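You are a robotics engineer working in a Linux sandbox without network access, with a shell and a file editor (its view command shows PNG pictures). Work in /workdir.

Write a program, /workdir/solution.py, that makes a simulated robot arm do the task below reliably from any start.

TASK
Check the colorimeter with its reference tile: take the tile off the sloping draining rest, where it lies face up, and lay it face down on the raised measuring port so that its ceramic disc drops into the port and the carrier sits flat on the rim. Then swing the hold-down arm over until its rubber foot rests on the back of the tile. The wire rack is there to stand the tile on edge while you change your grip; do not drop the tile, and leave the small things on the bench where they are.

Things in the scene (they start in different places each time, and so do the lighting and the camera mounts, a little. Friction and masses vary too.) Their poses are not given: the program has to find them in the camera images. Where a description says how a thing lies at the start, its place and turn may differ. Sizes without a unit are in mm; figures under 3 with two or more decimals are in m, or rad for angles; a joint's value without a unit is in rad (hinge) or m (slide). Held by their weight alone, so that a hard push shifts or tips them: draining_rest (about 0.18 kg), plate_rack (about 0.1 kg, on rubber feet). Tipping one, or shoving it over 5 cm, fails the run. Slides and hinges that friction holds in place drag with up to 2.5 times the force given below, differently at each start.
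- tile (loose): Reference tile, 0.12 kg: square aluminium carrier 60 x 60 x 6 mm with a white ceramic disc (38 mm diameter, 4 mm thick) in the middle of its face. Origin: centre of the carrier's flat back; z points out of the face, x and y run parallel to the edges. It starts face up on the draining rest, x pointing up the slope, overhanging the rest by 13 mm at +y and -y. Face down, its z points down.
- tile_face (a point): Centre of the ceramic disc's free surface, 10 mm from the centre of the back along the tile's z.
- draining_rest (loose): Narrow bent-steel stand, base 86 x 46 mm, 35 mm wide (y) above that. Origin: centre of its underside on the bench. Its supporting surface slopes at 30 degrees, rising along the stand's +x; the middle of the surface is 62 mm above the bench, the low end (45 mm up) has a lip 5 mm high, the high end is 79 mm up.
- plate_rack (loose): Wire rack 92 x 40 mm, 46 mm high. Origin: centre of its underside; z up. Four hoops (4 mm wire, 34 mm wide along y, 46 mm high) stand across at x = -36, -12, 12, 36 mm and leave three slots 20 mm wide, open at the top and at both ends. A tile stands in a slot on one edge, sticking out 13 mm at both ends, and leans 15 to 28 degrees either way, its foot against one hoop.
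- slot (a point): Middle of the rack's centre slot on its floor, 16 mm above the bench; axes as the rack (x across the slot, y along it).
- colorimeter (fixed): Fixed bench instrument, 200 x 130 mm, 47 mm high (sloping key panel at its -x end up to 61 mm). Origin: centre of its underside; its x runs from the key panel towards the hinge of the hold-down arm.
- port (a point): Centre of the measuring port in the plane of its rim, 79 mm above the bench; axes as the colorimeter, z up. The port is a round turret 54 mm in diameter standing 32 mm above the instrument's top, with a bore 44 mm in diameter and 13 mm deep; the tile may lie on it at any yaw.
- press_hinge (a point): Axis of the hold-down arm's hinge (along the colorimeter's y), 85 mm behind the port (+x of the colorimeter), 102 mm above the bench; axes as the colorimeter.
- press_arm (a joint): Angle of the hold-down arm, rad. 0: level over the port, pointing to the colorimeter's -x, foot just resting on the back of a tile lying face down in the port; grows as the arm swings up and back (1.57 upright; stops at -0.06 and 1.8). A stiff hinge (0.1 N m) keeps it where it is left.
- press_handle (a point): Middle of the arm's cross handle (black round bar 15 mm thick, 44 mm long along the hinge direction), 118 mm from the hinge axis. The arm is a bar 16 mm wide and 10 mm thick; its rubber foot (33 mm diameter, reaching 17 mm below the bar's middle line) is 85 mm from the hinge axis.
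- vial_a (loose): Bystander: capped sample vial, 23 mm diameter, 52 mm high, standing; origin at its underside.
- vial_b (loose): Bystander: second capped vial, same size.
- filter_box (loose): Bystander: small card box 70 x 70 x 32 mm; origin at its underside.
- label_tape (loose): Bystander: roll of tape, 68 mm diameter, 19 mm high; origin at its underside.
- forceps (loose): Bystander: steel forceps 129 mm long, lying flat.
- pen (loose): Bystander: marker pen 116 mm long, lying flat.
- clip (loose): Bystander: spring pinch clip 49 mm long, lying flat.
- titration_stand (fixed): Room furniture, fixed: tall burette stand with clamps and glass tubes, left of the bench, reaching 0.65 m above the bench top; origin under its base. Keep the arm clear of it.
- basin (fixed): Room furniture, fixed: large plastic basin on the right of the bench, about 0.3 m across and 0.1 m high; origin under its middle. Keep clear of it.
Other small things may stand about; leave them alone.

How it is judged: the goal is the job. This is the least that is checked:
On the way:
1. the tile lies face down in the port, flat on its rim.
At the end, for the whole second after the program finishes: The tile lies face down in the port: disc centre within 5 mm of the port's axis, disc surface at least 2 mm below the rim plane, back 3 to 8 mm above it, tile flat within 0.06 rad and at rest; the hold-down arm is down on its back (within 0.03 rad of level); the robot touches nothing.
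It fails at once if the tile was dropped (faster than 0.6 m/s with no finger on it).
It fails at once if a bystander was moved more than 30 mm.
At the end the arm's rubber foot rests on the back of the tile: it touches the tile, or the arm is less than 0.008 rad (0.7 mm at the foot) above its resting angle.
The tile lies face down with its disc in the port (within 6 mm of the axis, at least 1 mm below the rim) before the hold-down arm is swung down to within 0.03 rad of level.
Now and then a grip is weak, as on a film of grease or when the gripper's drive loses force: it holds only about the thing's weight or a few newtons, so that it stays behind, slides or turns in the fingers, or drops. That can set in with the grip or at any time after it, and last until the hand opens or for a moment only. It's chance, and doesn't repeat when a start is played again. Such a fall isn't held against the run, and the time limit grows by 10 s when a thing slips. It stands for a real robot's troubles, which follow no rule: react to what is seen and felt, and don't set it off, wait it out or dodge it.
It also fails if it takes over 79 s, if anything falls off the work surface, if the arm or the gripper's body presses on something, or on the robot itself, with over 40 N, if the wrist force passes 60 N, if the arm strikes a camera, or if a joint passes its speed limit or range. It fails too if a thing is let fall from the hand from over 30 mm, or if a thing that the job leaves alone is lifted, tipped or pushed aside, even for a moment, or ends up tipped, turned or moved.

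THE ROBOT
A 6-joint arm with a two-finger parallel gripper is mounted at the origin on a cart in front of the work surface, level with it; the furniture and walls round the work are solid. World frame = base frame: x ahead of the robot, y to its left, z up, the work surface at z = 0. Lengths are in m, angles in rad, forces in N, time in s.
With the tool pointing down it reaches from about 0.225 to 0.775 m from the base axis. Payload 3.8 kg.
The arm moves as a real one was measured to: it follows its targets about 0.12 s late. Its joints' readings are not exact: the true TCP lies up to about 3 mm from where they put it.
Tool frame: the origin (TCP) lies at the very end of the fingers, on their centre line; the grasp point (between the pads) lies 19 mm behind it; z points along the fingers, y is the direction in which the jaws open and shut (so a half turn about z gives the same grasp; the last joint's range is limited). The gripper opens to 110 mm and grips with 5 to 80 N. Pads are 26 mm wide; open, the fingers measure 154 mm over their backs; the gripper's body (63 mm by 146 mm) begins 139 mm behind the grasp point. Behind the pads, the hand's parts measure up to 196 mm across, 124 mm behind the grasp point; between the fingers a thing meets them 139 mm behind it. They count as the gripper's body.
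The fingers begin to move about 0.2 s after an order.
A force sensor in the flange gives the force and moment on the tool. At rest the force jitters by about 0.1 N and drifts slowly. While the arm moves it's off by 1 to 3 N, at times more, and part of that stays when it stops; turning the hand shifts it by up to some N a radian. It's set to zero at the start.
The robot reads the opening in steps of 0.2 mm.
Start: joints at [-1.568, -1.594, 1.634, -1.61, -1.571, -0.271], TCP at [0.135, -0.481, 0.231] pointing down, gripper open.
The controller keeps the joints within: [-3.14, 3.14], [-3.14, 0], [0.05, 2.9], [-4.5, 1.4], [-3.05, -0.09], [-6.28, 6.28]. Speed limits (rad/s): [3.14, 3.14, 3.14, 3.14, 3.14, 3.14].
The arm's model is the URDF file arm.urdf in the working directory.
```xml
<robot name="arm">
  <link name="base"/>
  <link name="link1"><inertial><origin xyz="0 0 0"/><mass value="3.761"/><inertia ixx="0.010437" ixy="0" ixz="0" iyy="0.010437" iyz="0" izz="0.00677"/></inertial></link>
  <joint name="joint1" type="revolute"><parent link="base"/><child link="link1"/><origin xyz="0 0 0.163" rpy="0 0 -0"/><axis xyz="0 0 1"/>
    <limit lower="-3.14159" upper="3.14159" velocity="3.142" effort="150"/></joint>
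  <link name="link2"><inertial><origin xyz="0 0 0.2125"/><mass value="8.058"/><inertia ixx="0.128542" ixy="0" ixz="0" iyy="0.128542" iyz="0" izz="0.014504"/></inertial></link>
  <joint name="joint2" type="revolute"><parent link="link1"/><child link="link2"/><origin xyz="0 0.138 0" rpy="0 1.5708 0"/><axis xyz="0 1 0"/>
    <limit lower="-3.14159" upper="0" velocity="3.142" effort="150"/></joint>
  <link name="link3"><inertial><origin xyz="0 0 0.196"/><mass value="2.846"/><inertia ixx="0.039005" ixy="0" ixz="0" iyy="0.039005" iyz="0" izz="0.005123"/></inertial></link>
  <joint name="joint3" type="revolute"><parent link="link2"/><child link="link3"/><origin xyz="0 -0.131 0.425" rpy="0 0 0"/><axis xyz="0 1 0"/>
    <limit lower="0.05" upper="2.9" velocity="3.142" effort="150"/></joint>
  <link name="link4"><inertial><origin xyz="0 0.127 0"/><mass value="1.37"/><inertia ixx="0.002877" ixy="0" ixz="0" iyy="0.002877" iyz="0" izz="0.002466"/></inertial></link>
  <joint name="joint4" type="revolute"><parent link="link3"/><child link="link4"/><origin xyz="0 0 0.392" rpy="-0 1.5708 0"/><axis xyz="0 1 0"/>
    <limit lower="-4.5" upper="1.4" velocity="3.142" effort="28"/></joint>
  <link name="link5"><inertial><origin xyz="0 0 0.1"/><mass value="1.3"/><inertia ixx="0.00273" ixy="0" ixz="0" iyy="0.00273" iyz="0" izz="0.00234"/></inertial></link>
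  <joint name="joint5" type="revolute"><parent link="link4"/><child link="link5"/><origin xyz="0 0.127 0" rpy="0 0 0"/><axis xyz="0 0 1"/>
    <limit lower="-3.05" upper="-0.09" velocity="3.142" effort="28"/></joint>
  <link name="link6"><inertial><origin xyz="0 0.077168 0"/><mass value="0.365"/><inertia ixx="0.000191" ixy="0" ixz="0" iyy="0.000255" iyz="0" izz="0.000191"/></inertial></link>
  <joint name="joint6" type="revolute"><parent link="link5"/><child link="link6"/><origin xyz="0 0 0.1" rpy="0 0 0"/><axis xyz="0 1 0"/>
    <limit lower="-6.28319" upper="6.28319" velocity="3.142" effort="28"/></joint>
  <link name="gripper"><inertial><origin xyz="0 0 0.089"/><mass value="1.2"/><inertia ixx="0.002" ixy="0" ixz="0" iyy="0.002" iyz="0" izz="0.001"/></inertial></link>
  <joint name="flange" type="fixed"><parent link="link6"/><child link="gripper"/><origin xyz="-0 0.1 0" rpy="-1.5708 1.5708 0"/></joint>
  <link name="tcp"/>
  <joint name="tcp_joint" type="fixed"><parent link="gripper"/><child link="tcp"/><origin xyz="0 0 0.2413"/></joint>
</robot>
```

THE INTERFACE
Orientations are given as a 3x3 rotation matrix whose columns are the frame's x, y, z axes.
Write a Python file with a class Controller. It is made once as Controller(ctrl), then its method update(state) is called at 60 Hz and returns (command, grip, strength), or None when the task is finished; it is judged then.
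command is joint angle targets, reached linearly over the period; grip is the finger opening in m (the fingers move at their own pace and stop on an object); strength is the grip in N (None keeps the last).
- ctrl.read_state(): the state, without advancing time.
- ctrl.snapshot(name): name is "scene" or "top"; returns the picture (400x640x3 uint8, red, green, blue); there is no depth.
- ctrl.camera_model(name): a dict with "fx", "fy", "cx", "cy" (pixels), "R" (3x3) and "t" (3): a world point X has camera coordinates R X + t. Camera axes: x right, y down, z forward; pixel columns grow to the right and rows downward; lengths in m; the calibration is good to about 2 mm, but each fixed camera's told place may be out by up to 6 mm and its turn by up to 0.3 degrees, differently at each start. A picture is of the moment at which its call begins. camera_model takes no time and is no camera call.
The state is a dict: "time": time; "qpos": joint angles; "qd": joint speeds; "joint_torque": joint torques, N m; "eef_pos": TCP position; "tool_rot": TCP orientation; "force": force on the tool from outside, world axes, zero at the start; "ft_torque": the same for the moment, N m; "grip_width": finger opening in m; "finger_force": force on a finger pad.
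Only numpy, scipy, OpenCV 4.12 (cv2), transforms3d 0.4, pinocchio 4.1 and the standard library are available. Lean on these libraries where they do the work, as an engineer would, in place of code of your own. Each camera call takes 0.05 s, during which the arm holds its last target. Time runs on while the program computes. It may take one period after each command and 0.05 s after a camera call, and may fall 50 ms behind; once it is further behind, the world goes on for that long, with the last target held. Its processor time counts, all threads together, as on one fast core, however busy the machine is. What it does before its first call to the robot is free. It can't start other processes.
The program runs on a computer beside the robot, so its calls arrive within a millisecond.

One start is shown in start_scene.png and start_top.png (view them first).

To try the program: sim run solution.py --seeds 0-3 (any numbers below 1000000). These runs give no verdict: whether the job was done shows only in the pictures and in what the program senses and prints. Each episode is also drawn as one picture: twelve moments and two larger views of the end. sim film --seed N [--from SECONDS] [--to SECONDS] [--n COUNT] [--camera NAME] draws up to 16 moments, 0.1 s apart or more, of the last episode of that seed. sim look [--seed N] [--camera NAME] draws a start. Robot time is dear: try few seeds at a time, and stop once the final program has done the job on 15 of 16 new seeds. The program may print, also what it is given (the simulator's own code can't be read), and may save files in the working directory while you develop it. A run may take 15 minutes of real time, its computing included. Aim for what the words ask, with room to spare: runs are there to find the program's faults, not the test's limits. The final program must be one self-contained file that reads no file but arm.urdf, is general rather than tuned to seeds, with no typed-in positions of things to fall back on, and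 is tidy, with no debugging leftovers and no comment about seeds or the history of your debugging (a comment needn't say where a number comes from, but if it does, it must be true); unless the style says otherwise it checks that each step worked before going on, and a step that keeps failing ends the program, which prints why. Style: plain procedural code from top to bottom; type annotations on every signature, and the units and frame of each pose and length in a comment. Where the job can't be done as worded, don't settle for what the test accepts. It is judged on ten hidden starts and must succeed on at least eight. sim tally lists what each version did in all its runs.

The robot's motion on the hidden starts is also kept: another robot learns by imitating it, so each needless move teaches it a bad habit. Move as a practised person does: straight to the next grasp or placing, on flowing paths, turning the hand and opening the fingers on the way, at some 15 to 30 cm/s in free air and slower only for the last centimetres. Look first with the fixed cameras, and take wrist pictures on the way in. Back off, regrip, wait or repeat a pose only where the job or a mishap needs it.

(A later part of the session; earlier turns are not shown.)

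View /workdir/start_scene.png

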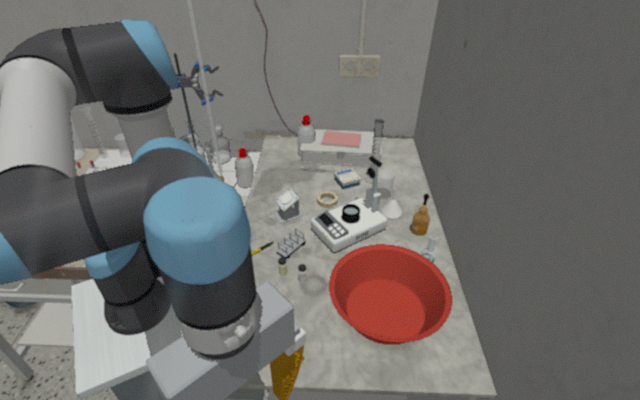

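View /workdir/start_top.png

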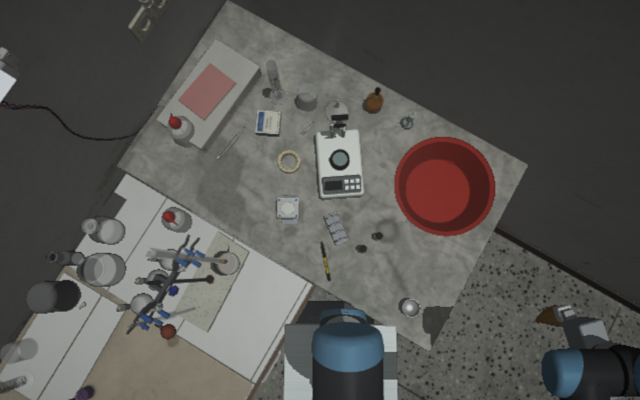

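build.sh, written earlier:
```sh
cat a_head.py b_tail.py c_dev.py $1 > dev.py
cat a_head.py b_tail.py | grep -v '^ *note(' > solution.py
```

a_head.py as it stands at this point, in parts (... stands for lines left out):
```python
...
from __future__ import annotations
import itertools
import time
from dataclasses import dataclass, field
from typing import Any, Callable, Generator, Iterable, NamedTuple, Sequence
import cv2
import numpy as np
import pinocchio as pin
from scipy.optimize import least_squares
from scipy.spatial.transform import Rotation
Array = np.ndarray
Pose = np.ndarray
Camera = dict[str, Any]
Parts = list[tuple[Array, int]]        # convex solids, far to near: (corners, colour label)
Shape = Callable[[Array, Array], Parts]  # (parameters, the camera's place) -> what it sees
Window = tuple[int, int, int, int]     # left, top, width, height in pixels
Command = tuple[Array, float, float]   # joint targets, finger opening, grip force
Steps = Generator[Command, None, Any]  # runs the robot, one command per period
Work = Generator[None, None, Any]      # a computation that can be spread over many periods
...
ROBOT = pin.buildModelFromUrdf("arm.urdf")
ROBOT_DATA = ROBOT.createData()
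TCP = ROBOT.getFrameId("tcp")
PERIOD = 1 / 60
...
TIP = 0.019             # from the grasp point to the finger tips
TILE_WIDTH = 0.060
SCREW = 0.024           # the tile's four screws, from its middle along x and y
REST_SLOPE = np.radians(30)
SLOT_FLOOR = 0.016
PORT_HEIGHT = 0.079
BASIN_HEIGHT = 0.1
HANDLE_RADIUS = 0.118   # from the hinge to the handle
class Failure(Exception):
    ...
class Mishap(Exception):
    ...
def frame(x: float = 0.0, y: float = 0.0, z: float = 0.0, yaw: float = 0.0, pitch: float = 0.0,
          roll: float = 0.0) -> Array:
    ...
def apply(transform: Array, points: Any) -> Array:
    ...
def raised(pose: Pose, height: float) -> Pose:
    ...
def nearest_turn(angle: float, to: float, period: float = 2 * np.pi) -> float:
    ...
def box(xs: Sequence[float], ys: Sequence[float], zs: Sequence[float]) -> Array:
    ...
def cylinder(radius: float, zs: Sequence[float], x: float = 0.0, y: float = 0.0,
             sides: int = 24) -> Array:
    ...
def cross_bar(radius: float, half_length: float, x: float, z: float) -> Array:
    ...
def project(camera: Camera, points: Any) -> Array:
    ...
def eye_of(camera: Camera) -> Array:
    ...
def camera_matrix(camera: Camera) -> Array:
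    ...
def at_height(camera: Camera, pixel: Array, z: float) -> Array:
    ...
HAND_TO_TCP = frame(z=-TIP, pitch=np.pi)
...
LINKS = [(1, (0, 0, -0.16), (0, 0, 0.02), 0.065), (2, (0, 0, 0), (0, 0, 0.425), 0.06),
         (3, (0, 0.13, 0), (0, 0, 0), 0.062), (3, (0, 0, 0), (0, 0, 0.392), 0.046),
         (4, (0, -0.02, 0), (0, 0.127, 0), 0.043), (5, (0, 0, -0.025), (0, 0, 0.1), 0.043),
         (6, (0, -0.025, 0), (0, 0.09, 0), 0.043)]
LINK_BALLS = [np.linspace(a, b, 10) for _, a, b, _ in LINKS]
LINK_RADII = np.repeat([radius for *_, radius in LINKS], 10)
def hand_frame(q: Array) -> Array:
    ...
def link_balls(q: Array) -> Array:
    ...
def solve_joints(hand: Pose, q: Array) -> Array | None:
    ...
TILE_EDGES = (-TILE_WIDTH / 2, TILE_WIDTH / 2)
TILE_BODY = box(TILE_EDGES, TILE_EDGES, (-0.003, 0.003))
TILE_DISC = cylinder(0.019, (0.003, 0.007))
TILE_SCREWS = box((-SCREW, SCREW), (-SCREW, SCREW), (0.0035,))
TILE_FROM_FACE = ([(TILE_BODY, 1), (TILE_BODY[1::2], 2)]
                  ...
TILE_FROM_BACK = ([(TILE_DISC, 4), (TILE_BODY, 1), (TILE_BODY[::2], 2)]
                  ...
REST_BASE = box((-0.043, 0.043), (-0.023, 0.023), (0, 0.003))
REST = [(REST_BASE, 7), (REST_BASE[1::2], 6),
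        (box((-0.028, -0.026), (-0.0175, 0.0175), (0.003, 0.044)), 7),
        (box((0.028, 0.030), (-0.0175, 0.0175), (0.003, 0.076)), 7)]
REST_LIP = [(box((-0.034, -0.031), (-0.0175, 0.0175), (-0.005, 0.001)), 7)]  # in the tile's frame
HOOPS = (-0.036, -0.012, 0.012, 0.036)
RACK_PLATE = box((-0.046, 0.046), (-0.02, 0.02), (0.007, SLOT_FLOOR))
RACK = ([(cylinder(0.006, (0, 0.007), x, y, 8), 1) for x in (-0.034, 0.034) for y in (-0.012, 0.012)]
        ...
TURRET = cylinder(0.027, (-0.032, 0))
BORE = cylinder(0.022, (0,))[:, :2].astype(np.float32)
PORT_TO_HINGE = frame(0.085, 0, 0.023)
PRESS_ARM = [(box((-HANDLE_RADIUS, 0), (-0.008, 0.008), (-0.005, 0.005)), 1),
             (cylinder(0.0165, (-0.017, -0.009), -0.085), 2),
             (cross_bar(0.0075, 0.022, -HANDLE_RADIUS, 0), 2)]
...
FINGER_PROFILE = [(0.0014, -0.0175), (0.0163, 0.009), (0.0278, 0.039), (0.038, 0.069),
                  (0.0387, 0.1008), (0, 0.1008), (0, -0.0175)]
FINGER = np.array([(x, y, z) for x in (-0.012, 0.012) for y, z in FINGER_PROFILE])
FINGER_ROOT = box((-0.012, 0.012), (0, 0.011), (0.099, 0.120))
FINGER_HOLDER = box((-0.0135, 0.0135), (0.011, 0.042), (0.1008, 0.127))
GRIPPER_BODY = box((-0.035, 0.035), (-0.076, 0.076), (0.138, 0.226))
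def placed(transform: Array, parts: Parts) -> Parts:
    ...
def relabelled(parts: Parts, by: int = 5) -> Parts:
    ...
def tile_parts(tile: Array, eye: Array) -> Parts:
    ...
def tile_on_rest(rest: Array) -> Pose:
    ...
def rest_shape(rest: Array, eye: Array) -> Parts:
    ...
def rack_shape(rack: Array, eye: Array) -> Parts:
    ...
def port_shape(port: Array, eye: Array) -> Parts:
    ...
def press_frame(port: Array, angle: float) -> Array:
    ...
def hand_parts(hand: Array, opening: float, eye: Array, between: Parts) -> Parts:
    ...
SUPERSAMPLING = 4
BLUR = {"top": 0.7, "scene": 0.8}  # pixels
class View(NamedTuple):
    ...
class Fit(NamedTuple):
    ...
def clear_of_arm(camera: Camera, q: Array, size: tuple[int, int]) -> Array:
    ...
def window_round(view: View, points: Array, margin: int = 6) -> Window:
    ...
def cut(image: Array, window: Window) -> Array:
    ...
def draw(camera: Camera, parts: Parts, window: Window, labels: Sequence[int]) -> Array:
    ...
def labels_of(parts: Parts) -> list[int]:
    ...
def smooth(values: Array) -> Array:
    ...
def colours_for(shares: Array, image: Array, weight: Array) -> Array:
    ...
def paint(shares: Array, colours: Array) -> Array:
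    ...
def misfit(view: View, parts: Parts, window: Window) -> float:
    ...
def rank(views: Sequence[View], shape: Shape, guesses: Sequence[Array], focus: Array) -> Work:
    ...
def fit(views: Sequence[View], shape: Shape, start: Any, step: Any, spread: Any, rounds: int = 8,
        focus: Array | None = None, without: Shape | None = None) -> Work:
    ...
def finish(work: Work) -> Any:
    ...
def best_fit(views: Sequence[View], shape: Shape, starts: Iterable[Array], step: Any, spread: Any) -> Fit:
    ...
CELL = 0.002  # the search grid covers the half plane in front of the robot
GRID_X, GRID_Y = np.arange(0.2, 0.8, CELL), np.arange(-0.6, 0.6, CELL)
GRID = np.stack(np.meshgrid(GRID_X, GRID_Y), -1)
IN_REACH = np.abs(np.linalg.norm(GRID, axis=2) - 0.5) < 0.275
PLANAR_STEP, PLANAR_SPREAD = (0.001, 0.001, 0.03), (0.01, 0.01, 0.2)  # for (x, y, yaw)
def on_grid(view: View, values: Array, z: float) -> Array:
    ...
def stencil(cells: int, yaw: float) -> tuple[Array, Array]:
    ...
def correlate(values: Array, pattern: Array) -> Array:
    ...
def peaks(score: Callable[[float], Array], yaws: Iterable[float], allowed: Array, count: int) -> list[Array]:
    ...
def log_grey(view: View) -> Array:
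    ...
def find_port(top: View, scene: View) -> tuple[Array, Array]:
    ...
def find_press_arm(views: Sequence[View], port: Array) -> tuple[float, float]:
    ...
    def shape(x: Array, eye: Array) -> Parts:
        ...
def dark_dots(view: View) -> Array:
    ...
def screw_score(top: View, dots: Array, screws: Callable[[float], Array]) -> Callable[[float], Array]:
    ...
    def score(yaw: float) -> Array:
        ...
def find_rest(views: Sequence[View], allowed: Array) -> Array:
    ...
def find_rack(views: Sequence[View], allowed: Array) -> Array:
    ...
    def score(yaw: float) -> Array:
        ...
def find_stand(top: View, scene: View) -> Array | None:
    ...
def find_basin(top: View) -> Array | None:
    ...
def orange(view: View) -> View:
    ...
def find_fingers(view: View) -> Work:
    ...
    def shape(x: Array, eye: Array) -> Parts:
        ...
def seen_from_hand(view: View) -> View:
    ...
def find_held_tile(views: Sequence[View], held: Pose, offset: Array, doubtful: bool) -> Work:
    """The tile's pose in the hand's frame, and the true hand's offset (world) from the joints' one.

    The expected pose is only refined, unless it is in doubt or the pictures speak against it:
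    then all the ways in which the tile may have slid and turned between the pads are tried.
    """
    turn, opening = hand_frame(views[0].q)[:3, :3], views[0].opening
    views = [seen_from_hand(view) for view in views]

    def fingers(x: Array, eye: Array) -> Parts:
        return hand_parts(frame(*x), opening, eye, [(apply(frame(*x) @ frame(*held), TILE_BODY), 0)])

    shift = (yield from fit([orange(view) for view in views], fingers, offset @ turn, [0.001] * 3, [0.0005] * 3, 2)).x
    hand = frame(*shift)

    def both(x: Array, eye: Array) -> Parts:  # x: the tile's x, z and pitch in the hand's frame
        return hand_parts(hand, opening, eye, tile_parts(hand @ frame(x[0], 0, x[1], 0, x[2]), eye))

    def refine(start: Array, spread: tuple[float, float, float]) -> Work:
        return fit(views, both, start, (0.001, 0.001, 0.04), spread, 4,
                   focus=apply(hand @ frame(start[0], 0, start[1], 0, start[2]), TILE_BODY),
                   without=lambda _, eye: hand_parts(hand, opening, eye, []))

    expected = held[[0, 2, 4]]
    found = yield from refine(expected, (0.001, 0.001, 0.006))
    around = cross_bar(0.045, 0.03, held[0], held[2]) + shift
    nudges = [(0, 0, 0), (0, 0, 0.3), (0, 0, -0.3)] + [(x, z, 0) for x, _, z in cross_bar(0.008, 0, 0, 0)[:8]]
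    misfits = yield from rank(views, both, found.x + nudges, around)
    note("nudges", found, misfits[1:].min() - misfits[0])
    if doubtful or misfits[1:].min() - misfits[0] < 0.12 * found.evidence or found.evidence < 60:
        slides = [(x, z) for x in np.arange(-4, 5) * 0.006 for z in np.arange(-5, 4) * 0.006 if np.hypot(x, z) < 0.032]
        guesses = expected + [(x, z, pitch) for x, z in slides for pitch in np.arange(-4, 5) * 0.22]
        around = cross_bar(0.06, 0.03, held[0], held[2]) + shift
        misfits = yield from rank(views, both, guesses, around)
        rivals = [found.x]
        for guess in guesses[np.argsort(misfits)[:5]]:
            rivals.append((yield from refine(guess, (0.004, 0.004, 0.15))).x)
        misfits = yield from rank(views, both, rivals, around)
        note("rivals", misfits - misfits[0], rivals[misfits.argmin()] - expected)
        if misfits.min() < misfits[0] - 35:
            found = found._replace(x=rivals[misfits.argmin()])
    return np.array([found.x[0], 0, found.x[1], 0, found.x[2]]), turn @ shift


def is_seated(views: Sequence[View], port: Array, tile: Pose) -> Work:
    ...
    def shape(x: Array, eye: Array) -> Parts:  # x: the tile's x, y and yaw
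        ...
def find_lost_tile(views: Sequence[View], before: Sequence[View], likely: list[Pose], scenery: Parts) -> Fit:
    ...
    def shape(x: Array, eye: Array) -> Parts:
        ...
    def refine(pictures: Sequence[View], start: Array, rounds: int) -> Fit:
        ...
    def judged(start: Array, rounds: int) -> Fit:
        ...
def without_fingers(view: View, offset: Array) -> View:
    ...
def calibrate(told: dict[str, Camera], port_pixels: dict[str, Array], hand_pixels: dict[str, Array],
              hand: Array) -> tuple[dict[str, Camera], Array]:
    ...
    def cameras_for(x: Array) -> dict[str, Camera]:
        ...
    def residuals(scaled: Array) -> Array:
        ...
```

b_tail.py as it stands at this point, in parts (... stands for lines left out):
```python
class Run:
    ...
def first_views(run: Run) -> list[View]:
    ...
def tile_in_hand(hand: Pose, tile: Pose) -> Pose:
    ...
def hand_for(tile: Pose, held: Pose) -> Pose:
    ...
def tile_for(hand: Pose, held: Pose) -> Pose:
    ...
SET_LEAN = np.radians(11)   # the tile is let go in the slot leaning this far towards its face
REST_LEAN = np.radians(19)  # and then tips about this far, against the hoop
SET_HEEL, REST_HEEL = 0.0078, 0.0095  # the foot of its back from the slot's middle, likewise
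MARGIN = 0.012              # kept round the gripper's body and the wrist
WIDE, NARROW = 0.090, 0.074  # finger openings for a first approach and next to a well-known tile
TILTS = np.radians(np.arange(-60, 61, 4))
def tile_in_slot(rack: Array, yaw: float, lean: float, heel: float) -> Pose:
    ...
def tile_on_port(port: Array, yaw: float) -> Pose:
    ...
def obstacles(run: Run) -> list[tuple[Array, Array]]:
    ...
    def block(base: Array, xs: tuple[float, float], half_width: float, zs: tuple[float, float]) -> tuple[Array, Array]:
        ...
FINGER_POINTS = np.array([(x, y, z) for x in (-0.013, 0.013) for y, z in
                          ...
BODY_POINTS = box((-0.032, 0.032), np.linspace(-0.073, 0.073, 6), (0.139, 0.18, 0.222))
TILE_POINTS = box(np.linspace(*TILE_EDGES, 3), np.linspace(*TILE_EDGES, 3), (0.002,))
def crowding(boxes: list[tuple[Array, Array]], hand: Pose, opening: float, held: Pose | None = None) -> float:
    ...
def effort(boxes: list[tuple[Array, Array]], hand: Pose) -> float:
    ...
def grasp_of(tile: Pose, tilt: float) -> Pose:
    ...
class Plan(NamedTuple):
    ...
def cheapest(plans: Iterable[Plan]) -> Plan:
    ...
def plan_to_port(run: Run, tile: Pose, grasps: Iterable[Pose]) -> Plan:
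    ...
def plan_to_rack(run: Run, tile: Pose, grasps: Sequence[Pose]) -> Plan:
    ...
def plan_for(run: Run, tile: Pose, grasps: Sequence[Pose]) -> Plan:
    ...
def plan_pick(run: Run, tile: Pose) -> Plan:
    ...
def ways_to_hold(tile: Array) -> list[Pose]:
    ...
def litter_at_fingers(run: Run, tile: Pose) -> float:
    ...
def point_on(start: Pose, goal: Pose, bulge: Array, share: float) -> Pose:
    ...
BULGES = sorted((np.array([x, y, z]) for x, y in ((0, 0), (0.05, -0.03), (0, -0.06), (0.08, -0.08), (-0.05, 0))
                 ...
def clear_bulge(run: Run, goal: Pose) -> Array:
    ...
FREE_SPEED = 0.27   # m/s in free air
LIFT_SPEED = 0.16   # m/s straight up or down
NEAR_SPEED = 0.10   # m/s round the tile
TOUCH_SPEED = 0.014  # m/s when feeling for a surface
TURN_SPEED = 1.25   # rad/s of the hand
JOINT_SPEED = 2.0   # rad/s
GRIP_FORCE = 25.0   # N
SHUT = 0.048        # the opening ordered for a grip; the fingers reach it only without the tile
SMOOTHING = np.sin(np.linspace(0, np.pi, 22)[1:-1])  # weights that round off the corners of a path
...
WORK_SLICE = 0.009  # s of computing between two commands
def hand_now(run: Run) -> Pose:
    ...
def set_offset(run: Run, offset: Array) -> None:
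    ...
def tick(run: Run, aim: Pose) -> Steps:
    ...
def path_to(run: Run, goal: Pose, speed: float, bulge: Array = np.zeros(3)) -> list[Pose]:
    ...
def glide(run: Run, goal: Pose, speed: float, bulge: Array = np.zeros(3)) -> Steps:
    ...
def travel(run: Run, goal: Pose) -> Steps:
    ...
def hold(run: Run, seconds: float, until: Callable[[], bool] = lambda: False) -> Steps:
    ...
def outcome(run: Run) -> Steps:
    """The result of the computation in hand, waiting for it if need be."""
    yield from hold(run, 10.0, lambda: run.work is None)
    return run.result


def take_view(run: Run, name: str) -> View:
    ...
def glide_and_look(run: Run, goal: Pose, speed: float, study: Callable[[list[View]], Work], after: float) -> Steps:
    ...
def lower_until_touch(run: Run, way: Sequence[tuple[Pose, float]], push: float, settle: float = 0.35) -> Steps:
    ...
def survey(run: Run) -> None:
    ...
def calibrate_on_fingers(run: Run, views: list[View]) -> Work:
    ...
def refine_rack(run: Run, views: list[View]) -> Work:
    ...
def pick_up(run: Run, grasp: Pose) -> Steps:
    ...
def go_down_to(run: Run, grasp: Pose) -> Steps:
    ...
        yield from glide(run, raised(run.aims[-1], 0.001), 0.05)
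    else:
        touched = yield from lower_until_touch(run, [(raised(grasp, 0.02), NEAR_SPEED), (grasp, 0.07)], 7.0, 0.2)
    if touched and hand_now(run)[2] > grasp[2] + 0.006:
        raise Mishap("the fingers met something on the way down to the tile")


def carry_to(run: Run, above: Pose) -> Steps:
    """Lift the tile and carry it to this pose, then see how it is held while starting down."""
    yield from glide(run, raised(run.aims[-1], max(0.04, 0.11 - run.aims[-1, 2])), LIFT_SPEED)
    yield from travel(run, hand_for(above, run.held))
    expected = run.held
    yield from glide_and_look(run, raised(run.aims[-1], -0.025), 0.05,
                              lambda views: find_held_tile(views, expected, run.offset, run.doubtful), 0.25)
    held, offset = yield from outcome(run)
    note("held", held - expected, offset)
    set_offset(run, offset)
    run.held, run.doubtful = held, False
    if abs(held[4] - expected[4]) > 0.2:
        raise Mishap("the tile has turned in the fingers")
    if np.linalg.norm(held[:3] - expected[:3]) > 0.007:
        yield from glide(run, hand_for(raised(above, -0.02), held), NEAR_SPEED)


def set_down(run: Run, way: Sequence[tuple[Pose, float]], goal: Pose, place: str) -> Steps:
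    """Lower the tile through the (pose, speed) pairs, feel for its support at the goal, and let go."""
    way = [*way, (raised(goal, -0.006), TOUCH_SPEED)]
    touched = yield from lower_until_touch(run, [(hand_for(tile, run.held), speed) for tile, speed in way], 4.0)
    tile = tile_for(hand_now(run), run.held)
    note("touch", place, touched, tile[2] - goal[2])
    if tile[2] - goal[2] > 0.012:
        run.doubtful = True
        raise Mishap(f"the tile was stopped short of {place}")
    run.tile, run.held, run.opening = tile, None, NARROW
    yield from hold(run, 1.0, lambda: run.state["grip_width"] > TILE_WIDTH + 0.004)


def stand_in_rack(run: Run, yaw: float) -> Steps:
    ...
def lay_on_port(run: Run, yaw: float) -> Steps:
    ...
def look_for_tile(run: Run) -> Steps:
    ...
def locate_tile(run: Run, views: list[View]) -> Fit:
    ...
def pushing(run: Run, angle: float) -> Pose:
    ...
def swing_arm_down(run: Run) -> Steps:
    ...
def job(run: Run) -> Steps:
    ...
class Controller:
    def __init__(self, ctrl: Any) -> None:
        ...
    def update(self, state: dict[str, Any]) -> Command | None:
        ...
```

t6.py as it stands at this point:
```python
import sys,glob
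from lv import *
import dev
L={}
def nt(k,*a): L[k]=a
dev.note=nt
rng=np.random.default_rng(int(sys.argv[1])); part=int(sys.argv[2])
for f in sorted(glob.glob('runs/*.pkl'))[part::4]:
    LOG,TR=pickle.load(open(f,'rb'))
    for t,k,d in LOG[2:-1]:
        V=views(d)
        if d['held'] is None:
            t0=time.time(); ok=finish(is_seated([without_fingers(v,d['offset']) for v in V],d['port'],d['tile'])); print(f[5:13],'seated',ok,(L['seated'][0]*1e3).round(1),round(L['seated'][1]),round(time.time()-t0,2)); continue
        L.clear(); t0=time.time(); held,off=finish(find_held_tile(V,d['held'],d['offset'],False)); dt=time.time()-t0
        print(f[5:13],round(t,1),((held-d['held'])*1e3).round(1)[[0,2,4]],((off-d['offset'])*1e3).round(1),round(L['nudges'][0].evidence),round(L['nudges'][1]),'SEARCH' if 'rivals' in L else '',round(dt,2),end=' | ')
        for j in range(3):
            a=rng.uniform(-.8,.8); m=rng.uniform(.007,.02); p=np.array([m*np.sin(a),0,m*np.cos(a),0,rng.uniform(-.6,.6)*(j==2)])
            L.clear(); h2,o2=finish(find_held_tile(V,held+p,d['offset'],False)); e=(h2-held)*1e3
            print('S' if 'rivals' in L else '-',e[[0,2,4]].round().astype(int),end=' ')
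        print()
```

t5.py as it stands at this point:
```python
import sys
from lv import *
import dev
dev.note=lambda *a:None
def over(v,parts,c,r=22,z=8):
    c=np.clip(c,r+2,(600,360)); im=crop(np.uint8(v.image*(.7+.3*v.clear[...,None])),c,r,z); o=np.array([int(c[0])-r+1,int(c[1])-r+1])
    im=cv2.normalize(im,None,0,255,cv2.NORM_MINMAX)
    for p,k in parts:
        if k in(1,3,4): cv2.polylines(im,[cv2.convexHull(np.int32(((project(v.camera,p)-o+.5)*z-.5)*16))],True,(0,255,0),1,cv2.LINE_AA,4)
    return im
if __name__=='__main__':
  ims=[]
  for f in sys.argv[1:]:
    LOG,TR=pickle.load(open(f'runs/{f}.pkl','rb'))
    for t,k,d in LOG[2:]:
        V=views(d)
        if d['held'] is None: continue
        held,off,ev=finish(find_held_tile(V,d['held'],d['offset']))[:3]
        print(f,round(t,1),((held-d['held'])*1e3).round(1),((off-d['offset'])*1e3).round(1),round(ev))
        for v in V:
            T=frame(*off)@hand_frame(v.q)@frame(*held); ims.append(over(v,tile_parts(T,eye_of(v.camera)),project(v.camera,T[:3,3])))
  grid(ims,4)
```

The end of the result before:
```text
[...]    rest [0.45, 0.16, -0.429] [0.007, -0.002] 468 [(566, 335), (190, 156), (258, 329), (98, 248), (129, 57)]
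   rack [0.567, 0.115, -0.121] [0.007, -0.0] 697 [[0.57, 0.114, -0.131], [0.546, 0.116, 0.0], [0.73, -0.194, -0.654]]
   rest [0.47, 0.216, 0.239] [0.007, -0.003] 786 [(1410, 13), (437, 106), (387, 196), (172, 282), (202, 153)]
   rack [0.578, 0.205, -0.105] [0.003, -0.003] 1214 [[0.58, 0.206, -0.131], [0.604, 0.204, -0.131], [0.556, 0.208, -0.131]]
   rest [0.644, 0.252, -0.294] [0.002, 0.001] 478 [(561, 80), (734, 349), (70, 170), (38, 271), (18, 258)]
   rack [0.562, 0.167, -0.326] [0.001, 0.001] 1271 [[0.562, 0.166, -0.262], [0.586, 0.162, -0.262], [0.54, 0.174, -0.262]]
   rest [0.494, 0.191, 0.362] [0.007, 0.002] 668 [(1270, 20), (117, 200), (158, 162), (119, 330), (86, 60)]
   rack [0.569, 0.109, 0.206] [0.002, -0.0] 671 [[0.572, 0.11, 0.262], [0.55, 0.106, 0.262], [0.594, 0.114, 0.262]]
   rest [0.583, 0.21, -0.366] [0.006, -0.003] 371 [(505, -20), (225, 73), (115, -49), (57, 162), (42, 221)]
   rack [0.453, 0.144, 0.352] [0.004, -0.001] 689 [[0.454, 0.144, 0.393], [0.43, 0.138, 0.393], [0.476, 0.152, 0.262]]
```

```bash
cd /workdir; python - <<'E'
s=open('a_head.py').read()
a=s.index("    expected = held[[0, 2, 4]]"); b=s.index("    return np.array([found.x[0], 0, found.x[1]")
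s=s[:a]+'''    expected, around = held[[0, 2, 4]], cross_bar(0.045, 0.03, held[0], held[2]) + shift
    found = yield from refine(expected, (0.001, 0.001, 0.006 if held[4] < -np.pi / 2 - 1 and False else 0.015))
    nudges = [(0, 0, 0), (0, 0, 0.4), (0, 0, -0.4), (0.008, 0, 0), (-0.008, 0, 0), (0, 0.008, 0)]
    nudges += [(x * depth, -depth, 0) for depth in (0.007, 0.014) for x in (-0.7, -0.25, 0.25, 0.7)]
    misfits = yield from rank(views, both, found.x + nudges, around)
    note("nudges", found, misfits[1:].min() - misfits[0])
    if doubtful or misfits[1:].min() - misfits[0] < 0.2 * found.evidence - 35:
        slides = [(x, z) for x in np.arange(-3, 4) * 0.007 for z in np.arange(-4, 3) * 0.007 if np.hypot(x, z) < 0.029]
        guesses = expected + [(x, z, pitch) for x, z in slides for pitch in np.arange(-3, 4) * 0.28]
        around = cross_bar(0.056, 0.03, held[0], held[2] - 0.006) + shift
        misfits = yield from rank(views, both, guesses, around)
        rivals = [found.x]
        for guess in guesses[np.argsort(misfits)[:4]]:
            rivals.append((yield from refine(guess, (0.004, 0.004, 0.1))).x)
        misfits = yield from rank(views, both, rivals, around)
        note("rivals", misfits - misfits[0], rivals[misfits.argmin()] - expected)
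        if misfits.min() < misfits[0] - 70:
            found = found._replace(x=rivals[misfits.argmin()])
'''.replace("0.006 if held[4] < -np.pi / 2 - 1 and False else 0.015","0.012")+s[b:]
open('a_head.py','w').write(s)
s=open('b_tail.py').read()
s=s.replace("    yield from hold(run, 10.0, lambda: run.work is None)\n","    yield from hold(run, 0.6, lambda: run.work is None)\n    if run.work is not None:\n        run.work, run.result = None, finish(run.work)\n")
s=s.replace("abs(held[4] - expected[4]) > 0.2:","abs(held[4] - expected[4]) > 0.3:")
open('b_tail.py','w').write(s)
s=open('t6.py').read()
s=s.replace("h2,o2=finish(find_held_tile(V,held+p,d['offset'],False))","t0=time.time(); h2,o2=finish(find_held_tile(V,held+p,d['offset'],False))")
s=s.replace("e[[0,2,4]].round().astype(int),end","e[[0,2,4]].round().astype(int),(round(L['nudges'][0].evidence),round(L['nudges'][1])),end").replace("        print()","        finish(find_held_tile(V,held,d['offset'],True)); print(' false gain',round(L['rivals'][0].min()),(L['rivals'][1]*1e3).round())")
s=s.replace("        if d['held'] is None:\n","        if d['held'] is None: continue\n        if 0:\n")
open('t6.py','w').write(s)
E
sh build.sh; export OMP_NUM_THREADS=1; for i in 0 1 2 3; do python t6.py 0 $i > o$i.txt & done; wait; cat o?.txt
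```

```text
17102282 7.6 [ 0.3 -0.  -3.2] [-0.5 -0.7  0.7] 209 12  0.43 | S [2 9 0] (164, -35) S [ -6   5 251] (-27, -99) S [ 3 16 52] (140, -73)  false gain -7 [ -6.   4. 233.]
17102282 13.4 [-0.9 -1.5 -9. ] [-0.5  0.2 -0. ] 512 122  0.32 | S [ -1  -1 -79] (329, -163) S [2 3 0] (480, 60) S [  0  -1 -58] (138, -315)  false gain -50 [ -1.  -1. -77.]
17254262 9.9 [-0.8  0.6 20.1] [-1.6 -0.8  0.2] 384 131  0.25 | S [ -2   1 234] (51, -298) S [ -1   4 246] (11, -225) S [-2 -3 18] (-19, -275)  false gain -5 [-0.  0.  9.]
17254262 16.4 [ -3.1   0.6 -22.9] [0.5 1.5 0.2] 324 44  0.28 | S [  0   0 -73] (216, -113) S [-1 -1 -6] (-19, -327) S [  -2   -6 -160] (-31, -284)  false gain -68 [  -3.   -5. -115.]
17304132 8.0 [-2.3  1.6 10.8] [-0.   0.5 -0.7] 541 120  0.24 | S [-4 -2 61] (152, -210) S [-3 -1 64] (148, -273) S [-3  0 67] (125, -273)  false gain -5 [-1.  1. 55.]
17304132 14.4 [ 0.3  1.4 -3.2] [-0.4  0.7 -0.6] 334 110  0.21 | S [  4   6 258] (243, -55) S [  4   5 247] (-60, -359) S [1 3 6] (-85, -157)  false gain -37 [ 1.  2. 74.]
17103324 8.1 [ 0.2  0.  -7.6] [-0.7  0.1  0.1] 228 69  0.49 | S [ 0  8 11] (176, -8) S [  0   1 -13] (-6, -175) S [ -1   1 -76] (113, -70)  false gain -10 [ -1.   1. -34.]
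17103324 13.8 [-0.9  0.6  7.9] [-0.4  1.4 -0.7] 193 82  0.37 | S [ 0  0 57] (44, -150) - [2 6 8] (160, 3) S [ 0  1 91] (-139, -315)  false gain -65 [  0.   2. 146.]
17267975 7.4 [  0.5  -1.5 -17.2] [-0.5 -0.6  0.5] 307 75  0.3 | S [ 1 -2 -3] (174, -115) S [  0   0 -30] (80, -167) - [  4  10 595] (187, 13)  false gain -7 [  1.  -2. -30.]
17267975 12.9 [ -1.7   2.  -17.2] [ 0.6  0.1 -1.9] 482 115  0.26 | S [ 0  1 97] (62, -247) S [ -1   1 101] (267, -201) S [  0   1 110] (57, -147)  false gain -85 [-0.  1. 81.]
17238218 8.0 [  0.6   3.4 -13.2] [-1.9 -0.1 -0.2] 523 213  0.55 | - [ 1  6 33] (528, 116) S [ 0  4 38] (118, -247) S [ 0  5 43] (417, 15)  false gain -2 [ 0.  3. 23.]
17238218 14.1 [ -0.1  -0.2 -14.6] [-1.4 -0.5 -0.7] 344 92  0.24 | S [   1    1 -121] (85, -230) - [  2   3 -19] (361, 75) S [  0   0 -83] (22, -310)  false gain -37 [   0.   -0. -100.]
17296096 7.3 [2.  0.6 4.3] [-0.4  0.2  0. ] 49 -4  0.29 | - [-3 12 -5] (33, -7) - [-9 13 -2] (20, -25) S [ -23   -5 1148] (4, -35)  false gain -102 [-22.  -5. 975.]
17296096 12.8 [-3.4  0.7 21.5] [ 1.6  0.9 -0.6] 332 110  0.28 | S [  0   2 121] (130, -209) S [  0   3 125] (235, -85) S [ 0  3 79] (68, -166)  false gain -52 [-1.  0. 75.]
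17245036 9.9 [-1.5  1.1 12.4] [-0.5  0.9  0.5] 617 312  0.5 | S [-2  0 32] (93, -408) S [-9 -6 36] (-201, -731) S [-1  2 56] (225, -287)  false gain -1 [-1.  0. 33.]
17245036 16.9 [-3.8 -1.4  0.6] [-1.1  1.6 -0.8] 432 104  0.27 | S [  -1   -2 -127] (66, -380) S [ 1  2 -1] (408, 25) S [-2 -1 19] (1, -404)  false gain -15 [ -1.  -2. -34.]
17300201 7.8 [ 1.   0.6 -9.8] [-0.8  0.9  0. ] 301 70  0.23 | S [ -1   3 -54] (250, -56) S [ -1   2 -52] (190, -75) S [ -1   1 -61] (145, -23)  false gain -25 [ -1.   0. -63.]
17300201 14.0 [ -3.1   0.3 -31.8] [-0.3 -0.6 -1.1] 545 58 SEARCH 3.38 | S [-1 -2 50] (340, -234) S [-1 -1 51] (248, -240) S [-1  0 87] (360, -170)  false gain -63 [  -3.   -8. -448.]
```

```bash
cd /workdir; python - <<'E'
s=open('a_head.py').read()
s=s.replace("< 0.2 * found.evidence - 35:","< 0.05 * found.evidence - 8:")
s=s.replace('''        rivals = [found.x]
''','''        rivals = [found]
''').replace("(0.004, 0.004, 0.1))).x)","(0.004, 0.004, 0.1))))").replace("rank(views, both, rivals, around)","rank(views, both, [rival.x for rival in rivals], around)")
s=s.replace("rivals[misfits.argmin()] - expected)","rivals[misfits.argmin()].x - expected, rivals[misfits.argmin()].evidence)")
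s=s.replace('''        if misfits.min() < misfits[0] - 70:
            found = found._replace(x=rivals[misfits.argmin()])
''','''        if misfits.min() < misfits[0] - 70 and rivals[misfits.argmin()].evidence > 170:
            found = rivals[misfits.argmin()]
''')
open('a_head.py','w').write(s)
s=open('b_tail.py').read()
a=s.index("def carry_to"); b=s.index("def set_down")
s=s[:a]+'''def carry_to(run: Run, above: Pose) -> Steps:
    """Lift the tile and carry it to this pose, then see how it is held while starting down."""
    yield from glide(run, raised(run.aims[-1], float(np.clip(0.11 - run.aims[-1, 2], 0.04, 0.1))), LIFT_SPEED)
    hover, expected, tilted = hand_for(above, run.held), run.held, run.doubtful
    if tilted:  # a steeper tilt takes the wrist out of the top camera's way
        shows = [np.r_[hover[:2], hover[2] + 0.025, hover[3], tilt] for tilt in (-0.75, 0.6)]
        hover = min(shows, key=lambda show: effort(obstacles(run), show) + 2 * abs(show[4] - hover[4]))
    yield from travel(run, hover)
    yield from glide_and_look(run, raised(hover, -0.025), 0.05,
                              lambda views: find_held_tile(views, expected, run.offset, run.doubtful), 0.25)
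    held, offset = yield from outcome(run)
    note("held", held - expected, offset)
    set_offset(run, offset)
    run.held, run.doubtful = held, False
    if abs(held[4] - expected[4]) > 0.3 and effort(obstacles(run), hand_for(raised(above, -0.05), held)) > 4:
        raise Mishap("the tile has turned in the fingers")
    if tilted or np.linalg.norm((held - expected) * (1, 1, 1, 0, 0.04)) > 0.007:
        yield from glide(run, hand_for(raised(above, -0.02), held), NEAR_SPEED)


'''+s[b:]
open('b_tail.py','w').write(s)
E
cat > sabA.py <<'E'

# development test: the tile stays behind at the first and at the third closing
_U=Controller.update; S=dict(n=0,t=None,was=False)
def _upd(self,state):
    out=_U(self,state); r=self.run; h=r.held is not None
    if h and not S['was']:
        S['n']+=1
        if S['n'] in(1,3): S['t']=state['time']
    S['was']=h
    if out is not None and S['t'] is not None and state['time']-S['t']<.75: out=(out[0],.066,out[2])
    return out
Controller.update=_upd
_t=tick
def tick(run,aim):
    if S['t'] is not None and run.held is not None and run.state['time']-S['t']<.8: run.state=dict(run.state,finger_force=25.)
    return (yield from _t(run,aim))
E
cat > sabB.py <<'E'

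# development test: the tile is put down on the bench, face up and later face down, and declared lost
_sr,_lp=stand_in_rack,lay_on_port; S=set()
def _dump(run,pitch,z):
    yield from outcome(run)
    g=np.array([.36,.02,z,np.random.default_rng(int(run.port[0]*1e4)).uniform(-.5,.5),pitch])
    yield from glide(run,raised(run.aims[-1],.07),.15)
    yield from travel(run,hand_for(raised(g,.1),run.held)); h=hand_for(g,run.held)
    yield from lower_until_touch(run,[(raised(h,.02),.1),(h,.03)],4.)
    note('DUMPED',tile_for(hand_now(run),run.held))
    run.held=None; run.opening=NARROW
    yield from hold(run,.6); yield from glide(run,raised(run.aims[-1],.09),.15)
    raise Mishap('test')
def stand_in_rack(run,yaw):
    if 1 not in S: S.add(1); yield from _dump(run,-.35,.02)
    yield from _sr(run,yaw)
def lay_on_port(run,yaw):
    if 2 not in S: S.add(2); yield from _dump(run,-np.pi,.018)
    yield from _lp(run,yaw)
E
sh build.sh sabA.py;  sim run dev.py --seeds 6,11 | grep -v -e survey -e drawn | cut -c1-420
```

```text
seed 6: ran (52.28 s, 16.59 s of it while the program computed)
  peaks (forces smoothed over 0.04 s; joint_speed as a share of its limit): {'wrist_N': 4.95, 'joint_speed': 0.63}
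  printed:
    0.00 plan 4.6235 [0.4991, 0.3622, 0.0646, 0.0331, 0.6283] [0.4581, 0.1966, 0.046, -0.2067, -1.7628] False
    4.97 calibrated [-0.0, -0.0002, 0.0005] [0.6076, 0.0694, 0.1256] [0.5005, 0.3629, 0.0331] [0.4589, 0.197, -0.2067]
    5.09 rack again [0.0006, -0.0001, 0.0037] 1118.4512
    6.06 closed 0.0579 24.9336
    At 7.1 s the tile slipped out of the fingers.
    8.29 lost (Fit([0.4991, 0.3622, 0.0634, 0.0256, -0.5312, 0.0136],620) Fit([0.4991, 0.3622, 0.0634, 0.0256, -0.5312, 0.0136],620) Fit([0.2306, 0.1604, 0.1009, 2.1272, 3.5592, 0.024],106) Fit([0.44, 0.5967, 0.0405, 2.1119, -0.8918, -0.0644],0) Fit([0.4017, 0.5973, 0.0286, 1.3637, -0.9691, 0.0172],-2) Fit([0.2291, 0.1648, 0.0444, 2.2024, 3.5238, -0.0904],7)) Fit([0.4996, 0.3629, 0.0608, 0.0363, -0.5028, 3.1501],468)
    8.29 rack again [-0.0009, -0.0005, -0.003] 543.4089
    8.29 plan 4.5023 [0.4991, 0.3622, 0.0634, 0.0325, 0.6283] [0.4577, 0.1965, 0.046, -0.206, -1.7628] False
    13.59 closed 0.0579 24.6735
    15.71 nudges Fit([-0.0008, 0.0006, -1.1603],188) 33.5459
    15.72 held [-0.0009, 0.0, 0.0007, 0.0, -0.0006] [-0.0003, -0.0004, 0.0002]
    17.14 touch the rack's floor True 0.0005
    17.39 plan 0.5418 [0.4555, 0.197, 0.0453, -0.206, 0.6283] [0.6076, 0.0694, 0.082, 0.1256, -3.1416] True
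    18.88 closed 0.0576 25.3401
    At 20.0 s the tile slipped out of the fingers.
    21.04 lost (Fit([0.4576, 0.1968, 0.0359, -0.1852, -1.8877, -0.0375],112) Fit([0.4576, 0.1968, 0.0359, -0.1852, -1.8877, -0.0375],112) Fit([0.44, 0.1988, 0.0463, -0.3415, -1.113, 0.1121],95) Fit([0.4378, 0.2023, 0.0499, 3.0283, -1.933, -0.1071],58) Fit([0.2438, 0.6069, 0.0191, 0.6145, 2.5092, 0.1207],20) Fit([0.2416, 0.2569, 0.0195, 2.034, 3.2804, -0.1518],30)) Fit([0.4593, 0.1964, 0.0301, -0.277, -1.9071, 3.2169]
    25.83 lost (Fit([0.2144, 0.2295, 0.0329, 0.6901, 0.6287, -0.2325],1198) Fit([0.2151, 0.2306, 0.0325, 0.7477, 3.7583, 0.1875],1065) Fit([0.2127, 0.2339, 0.021, 0.9886, 0.5423, 0.0179],566) Fit([0.2184, 0.2316, 0.0245, 1.054, 3.6739, 0.0095],965) Fit([0.458, 0.1957, 0.0365, -0.1806, -1.9001, -0.0377],495) Fit([0.458, 0.1957, 0.0365, -0.1806, -1.9001, -0.0377],495)) Fit([0.2153, 0.2281, 0.0333, 0.6048, 0.5776, 2.872
    25.83 rack again [0.0013, 0.0006, 0.0081] 492.4857
    25.83 plan 5.6513 [0.2144, 0.2295, 0.0329, -2.3132, 0.3491] [0.4607, 0.1968, 0.046, -3.3395, -1.7628] False
    34.52 closed 0.0495 0.0
    At 34.5 s the fingers did not close on the tile's edges.
    36.17 lost (Fit([0.215, 0.228, 0.0323, -2.5257, -0.617, 0.2852],672) Fit([0.4579, 0.1949, 0.0403, -0.2597, -1.9146, 0.0408],331) Fit([0.4407, 0.1948, 0.0472, -0.1093, -1.1424, -0.1432],207) Fit([0.4522, 0.195, 0.0484, 2.9167, -1.0586, 0.0078],162) Fit([0.4381, 0.2004, 0.0518, 2.8503, -1.8697, 0.0962],85) Fit([0.2432, 0.6044, 0.0308, 0.6717, 2.4354, 0.0694],10)) Fit([0.2157, 0.2285, 0.0322, -2.6203, -0.5705, 3.465
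    36.17 rack again [-0.0004, 0.0, -0.0026] 420.1631
    36.17 plan 0.2487 [0.2157, 0.2285, 0.0322, 0.7005, 0.0698] [0.6076, 0.0694, 0.082, 0.1256, -3.1416] True
    42.82 closed 0.0495 0.0
    At 42.8 s the fingers did not close on the tile's edges.
    44.48 lost (Fit([0.4583, 0.1951, 0.0371, -0.2317, -1.9108, 0.0056],359) Fit([0.216, 0.2246, 0.034, 0.6418, -2.5915, 0.2241],562) Fit([0.4401, 0.1942, 0.0513, -0.0962, -1.1509, -0.1484],249) Fit([0.2145, 0.3765, 0.0729, -0.113, 4.1349, 0.1378],76) Fit([0.4518, 0.1941, 0.0483, 2.9684, -1.0583, -0.0372],162) Fit([0.2146, 0.3606, 0.1011, 0.0015, 2.1907, -0.0659],79)) Fit([0.2152, 0.2239, 0.0346, 0.5616, -2.5635, 3.44
    44.48 rack again [-0.0001, -0.0, -0.0034] 420.5713
    44.48 plan 8.6102 [0.2152, 0.2239, 0.0346, -2.4104, 0.3491] [0.4602, 0.1968, 0.046, -3.3455, -1.7628] False
    50.98 closed 0.0495 0.0
    At 51.0 s the fingers did not close on the tile's edges.
    Stopped: too many tries went wrong; in the last, the fingers did not close on the tile's edges.
    log runs/18289293.pkl
seed 11: ran (54.88 s, 20.98 s of it while the program computed)
  peaks (forces smoothed over 0.04 s; joint_speed as a share of its limit): {'wrist_N': 8.38, 'joint_speed': 0.62}
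  printed:
    0.00 plan 2.2212 [0.4488, 0.1609, 0.0646, -0.4291, 0.6283] [0.5666, 0.1152, 0.046, -0.1206, -1.7628] False
    4.43 calibrated [-0.0016, -0.0009, 0.0017] [0.6187, -0.0226, 0.1334] [0.4574, 0.1644, -0.4291] [0.575, 0.1192, -0.1206]
    4.58 rack again [0.0001, -0.0003, 0.0005] 1088.4204
    5.57 closed 0.0576 25.0535
    At 6.7 s the tile slipped out of the fingers.
    7.80 lost (Fit([0.4551, 0.1664, 0.0655, -0.433, -0.4583, 0.0502],121) Fit([0.4551, 0.1664, 0.0655, -0.433, -0.4583, 0.0502],121) Fit([0.3151, 0.5756, 0.0247, 0.3677, -0.2418, 0.2057],29) Fit([0.2595, 0.2269, 0.0244, 1.0517, 0.123, 0.0227],102) Fit([0.4451, 0.5527, 0.0973, 3.0189, 3.6358, 0.0812],-9) Fit([0.3159, 0.5809, 0.0086, 0.3771, -0.1734, 0.3018],21)) Fit([0.4568, 0.1703, 0.0613, -0.447, -0.5383, 3.1508],45
    13.21 lost (Fit([0.456, 0.1659, 0.0657, -0.442, -0.5147, 0.038],590) Fit([0.456, 0.1659, 0.0657, -0.442, -0.5147, 0.038],590) Fit([0.456, 0.1661, 0.0659, 2.7016, 0.5101, -0.047],580) Fit([0.2271, 0.289, 0.0048, 1.204, 3.1536, -0.1419],407) Fit([0.2279, 0.2891, 0.0037, 1.2046, 0.0074, 0.1202],416) Fit([0.4559, 0.1656, 0.0652, 2.7071, 3.6835, -0.0067],157)) Fit([0.4559, 0.1656, 0.0649, -0.4364, -0.5382, 3.1482],168
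    13.21 rack again [-0.0001, -0.0, 0.0017] 842.6802
    13.21 plan 2.2331 [0.456, 0.1659, 0.0657, -0.4233, 0.6283] [0.5742, 0.119, 0.046, -0.1185, -1.7628] False
    22.50 closed 0.0576 24.5598
    24.47 nudges Fit([0.0023, 0.0002, -1.1454],40) 6.9323
    24.48 held [0.0022, 0.0, 0.0003, 0.0, -0.0017] [-0.0022, -0.0009, 0.0017]
    25.70 touch the rack's floor True 0.0038
    25.95 plan 0.6644 [0.5719, 0.1192, 0.0453, -0.1185, 0.4887] [0.6187, -0.0226, 0.082, 0.1334, -3.1416] True
    27.37 closed 0.0576 25.3329
    At 28.4 s the tile slipped out of the fingers.
    29.53 lost (Fit([0.5729, 0.1215, 0.0429, -0.0027, -1.9139, -0.1144],227) Fit([0.5729, 0.1215, 0.0429, -0.0027, -1.9139, -0.1144],227) Fit([0.571, 0.1204, 0.0378, 3.0605, -1.1086, -0.0236],136) Fit([0.6015, 0.1183, 0.0473, 2.8815, -1.8884, 0.3042],50) Fit([0.2988, 0.2379, 0.0351, 0.1742, -0.7608, 0.019],-10) Fit([0.2988, 0.2387, 0.0349, 0.1721, 2.3383, -0.0024],-10)) Fit([0.5745, 0.1229, 0.0395, -0.0114, -1.8709, 
    34.34 lost (Fit([0.5723, 0.1208, 0.0453, 0.0842, -1.9115, -0.2066],449) Fit([0.5723, 0.1208, 0.0453, 0.0842, -1.9115, -0.2066],449) Fit([0.5706, 0.1225, 0.0397, 3.0743, -1.1276, -0.0687],250) Fit([0.2866, 0.1989, 0.0412, 2.2314, 0.4394, -0.0127],240) Fit([0.2975, 0.186, 0.0324, 1.039, 3.8812, 0.0527],369) Fit([0.2993, 0.1871, 0.03, 1.0445, 0.7268, -0.0439],257)) Fit([0.5738, 0.1219, 0.0409, 0.0024, -1.8704, 3.038
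    34.34 rack again [0.0, -0.0, -0.0058] 96.0308
    34.34 plan 0.5522 [0.5723, 0.1208, 0.0453, -0.1109, 0.5585] [0.6187, -0.0226, 0.082, 0.1334, -3.1416] True
    45.16 closed 0.0576 25.5805
    47.36 nudges Fit([-0.0027, 0.0001, -2.4635],305) 75.8591
    47.38 held [-0.0028, 0.0, 0.0002, 0.0, -0.0006] [-0.0015, 0.0007, 0.0009]
    48.39 touch the port True 0.002
    49.48 seated [0.0002, 0.0001] 294.2375
    52.71 press touch True -0.0002
    Done: the tile is on the port and the hold-down arm rests on it.
    log runs/18295298.pkl
2 run
```

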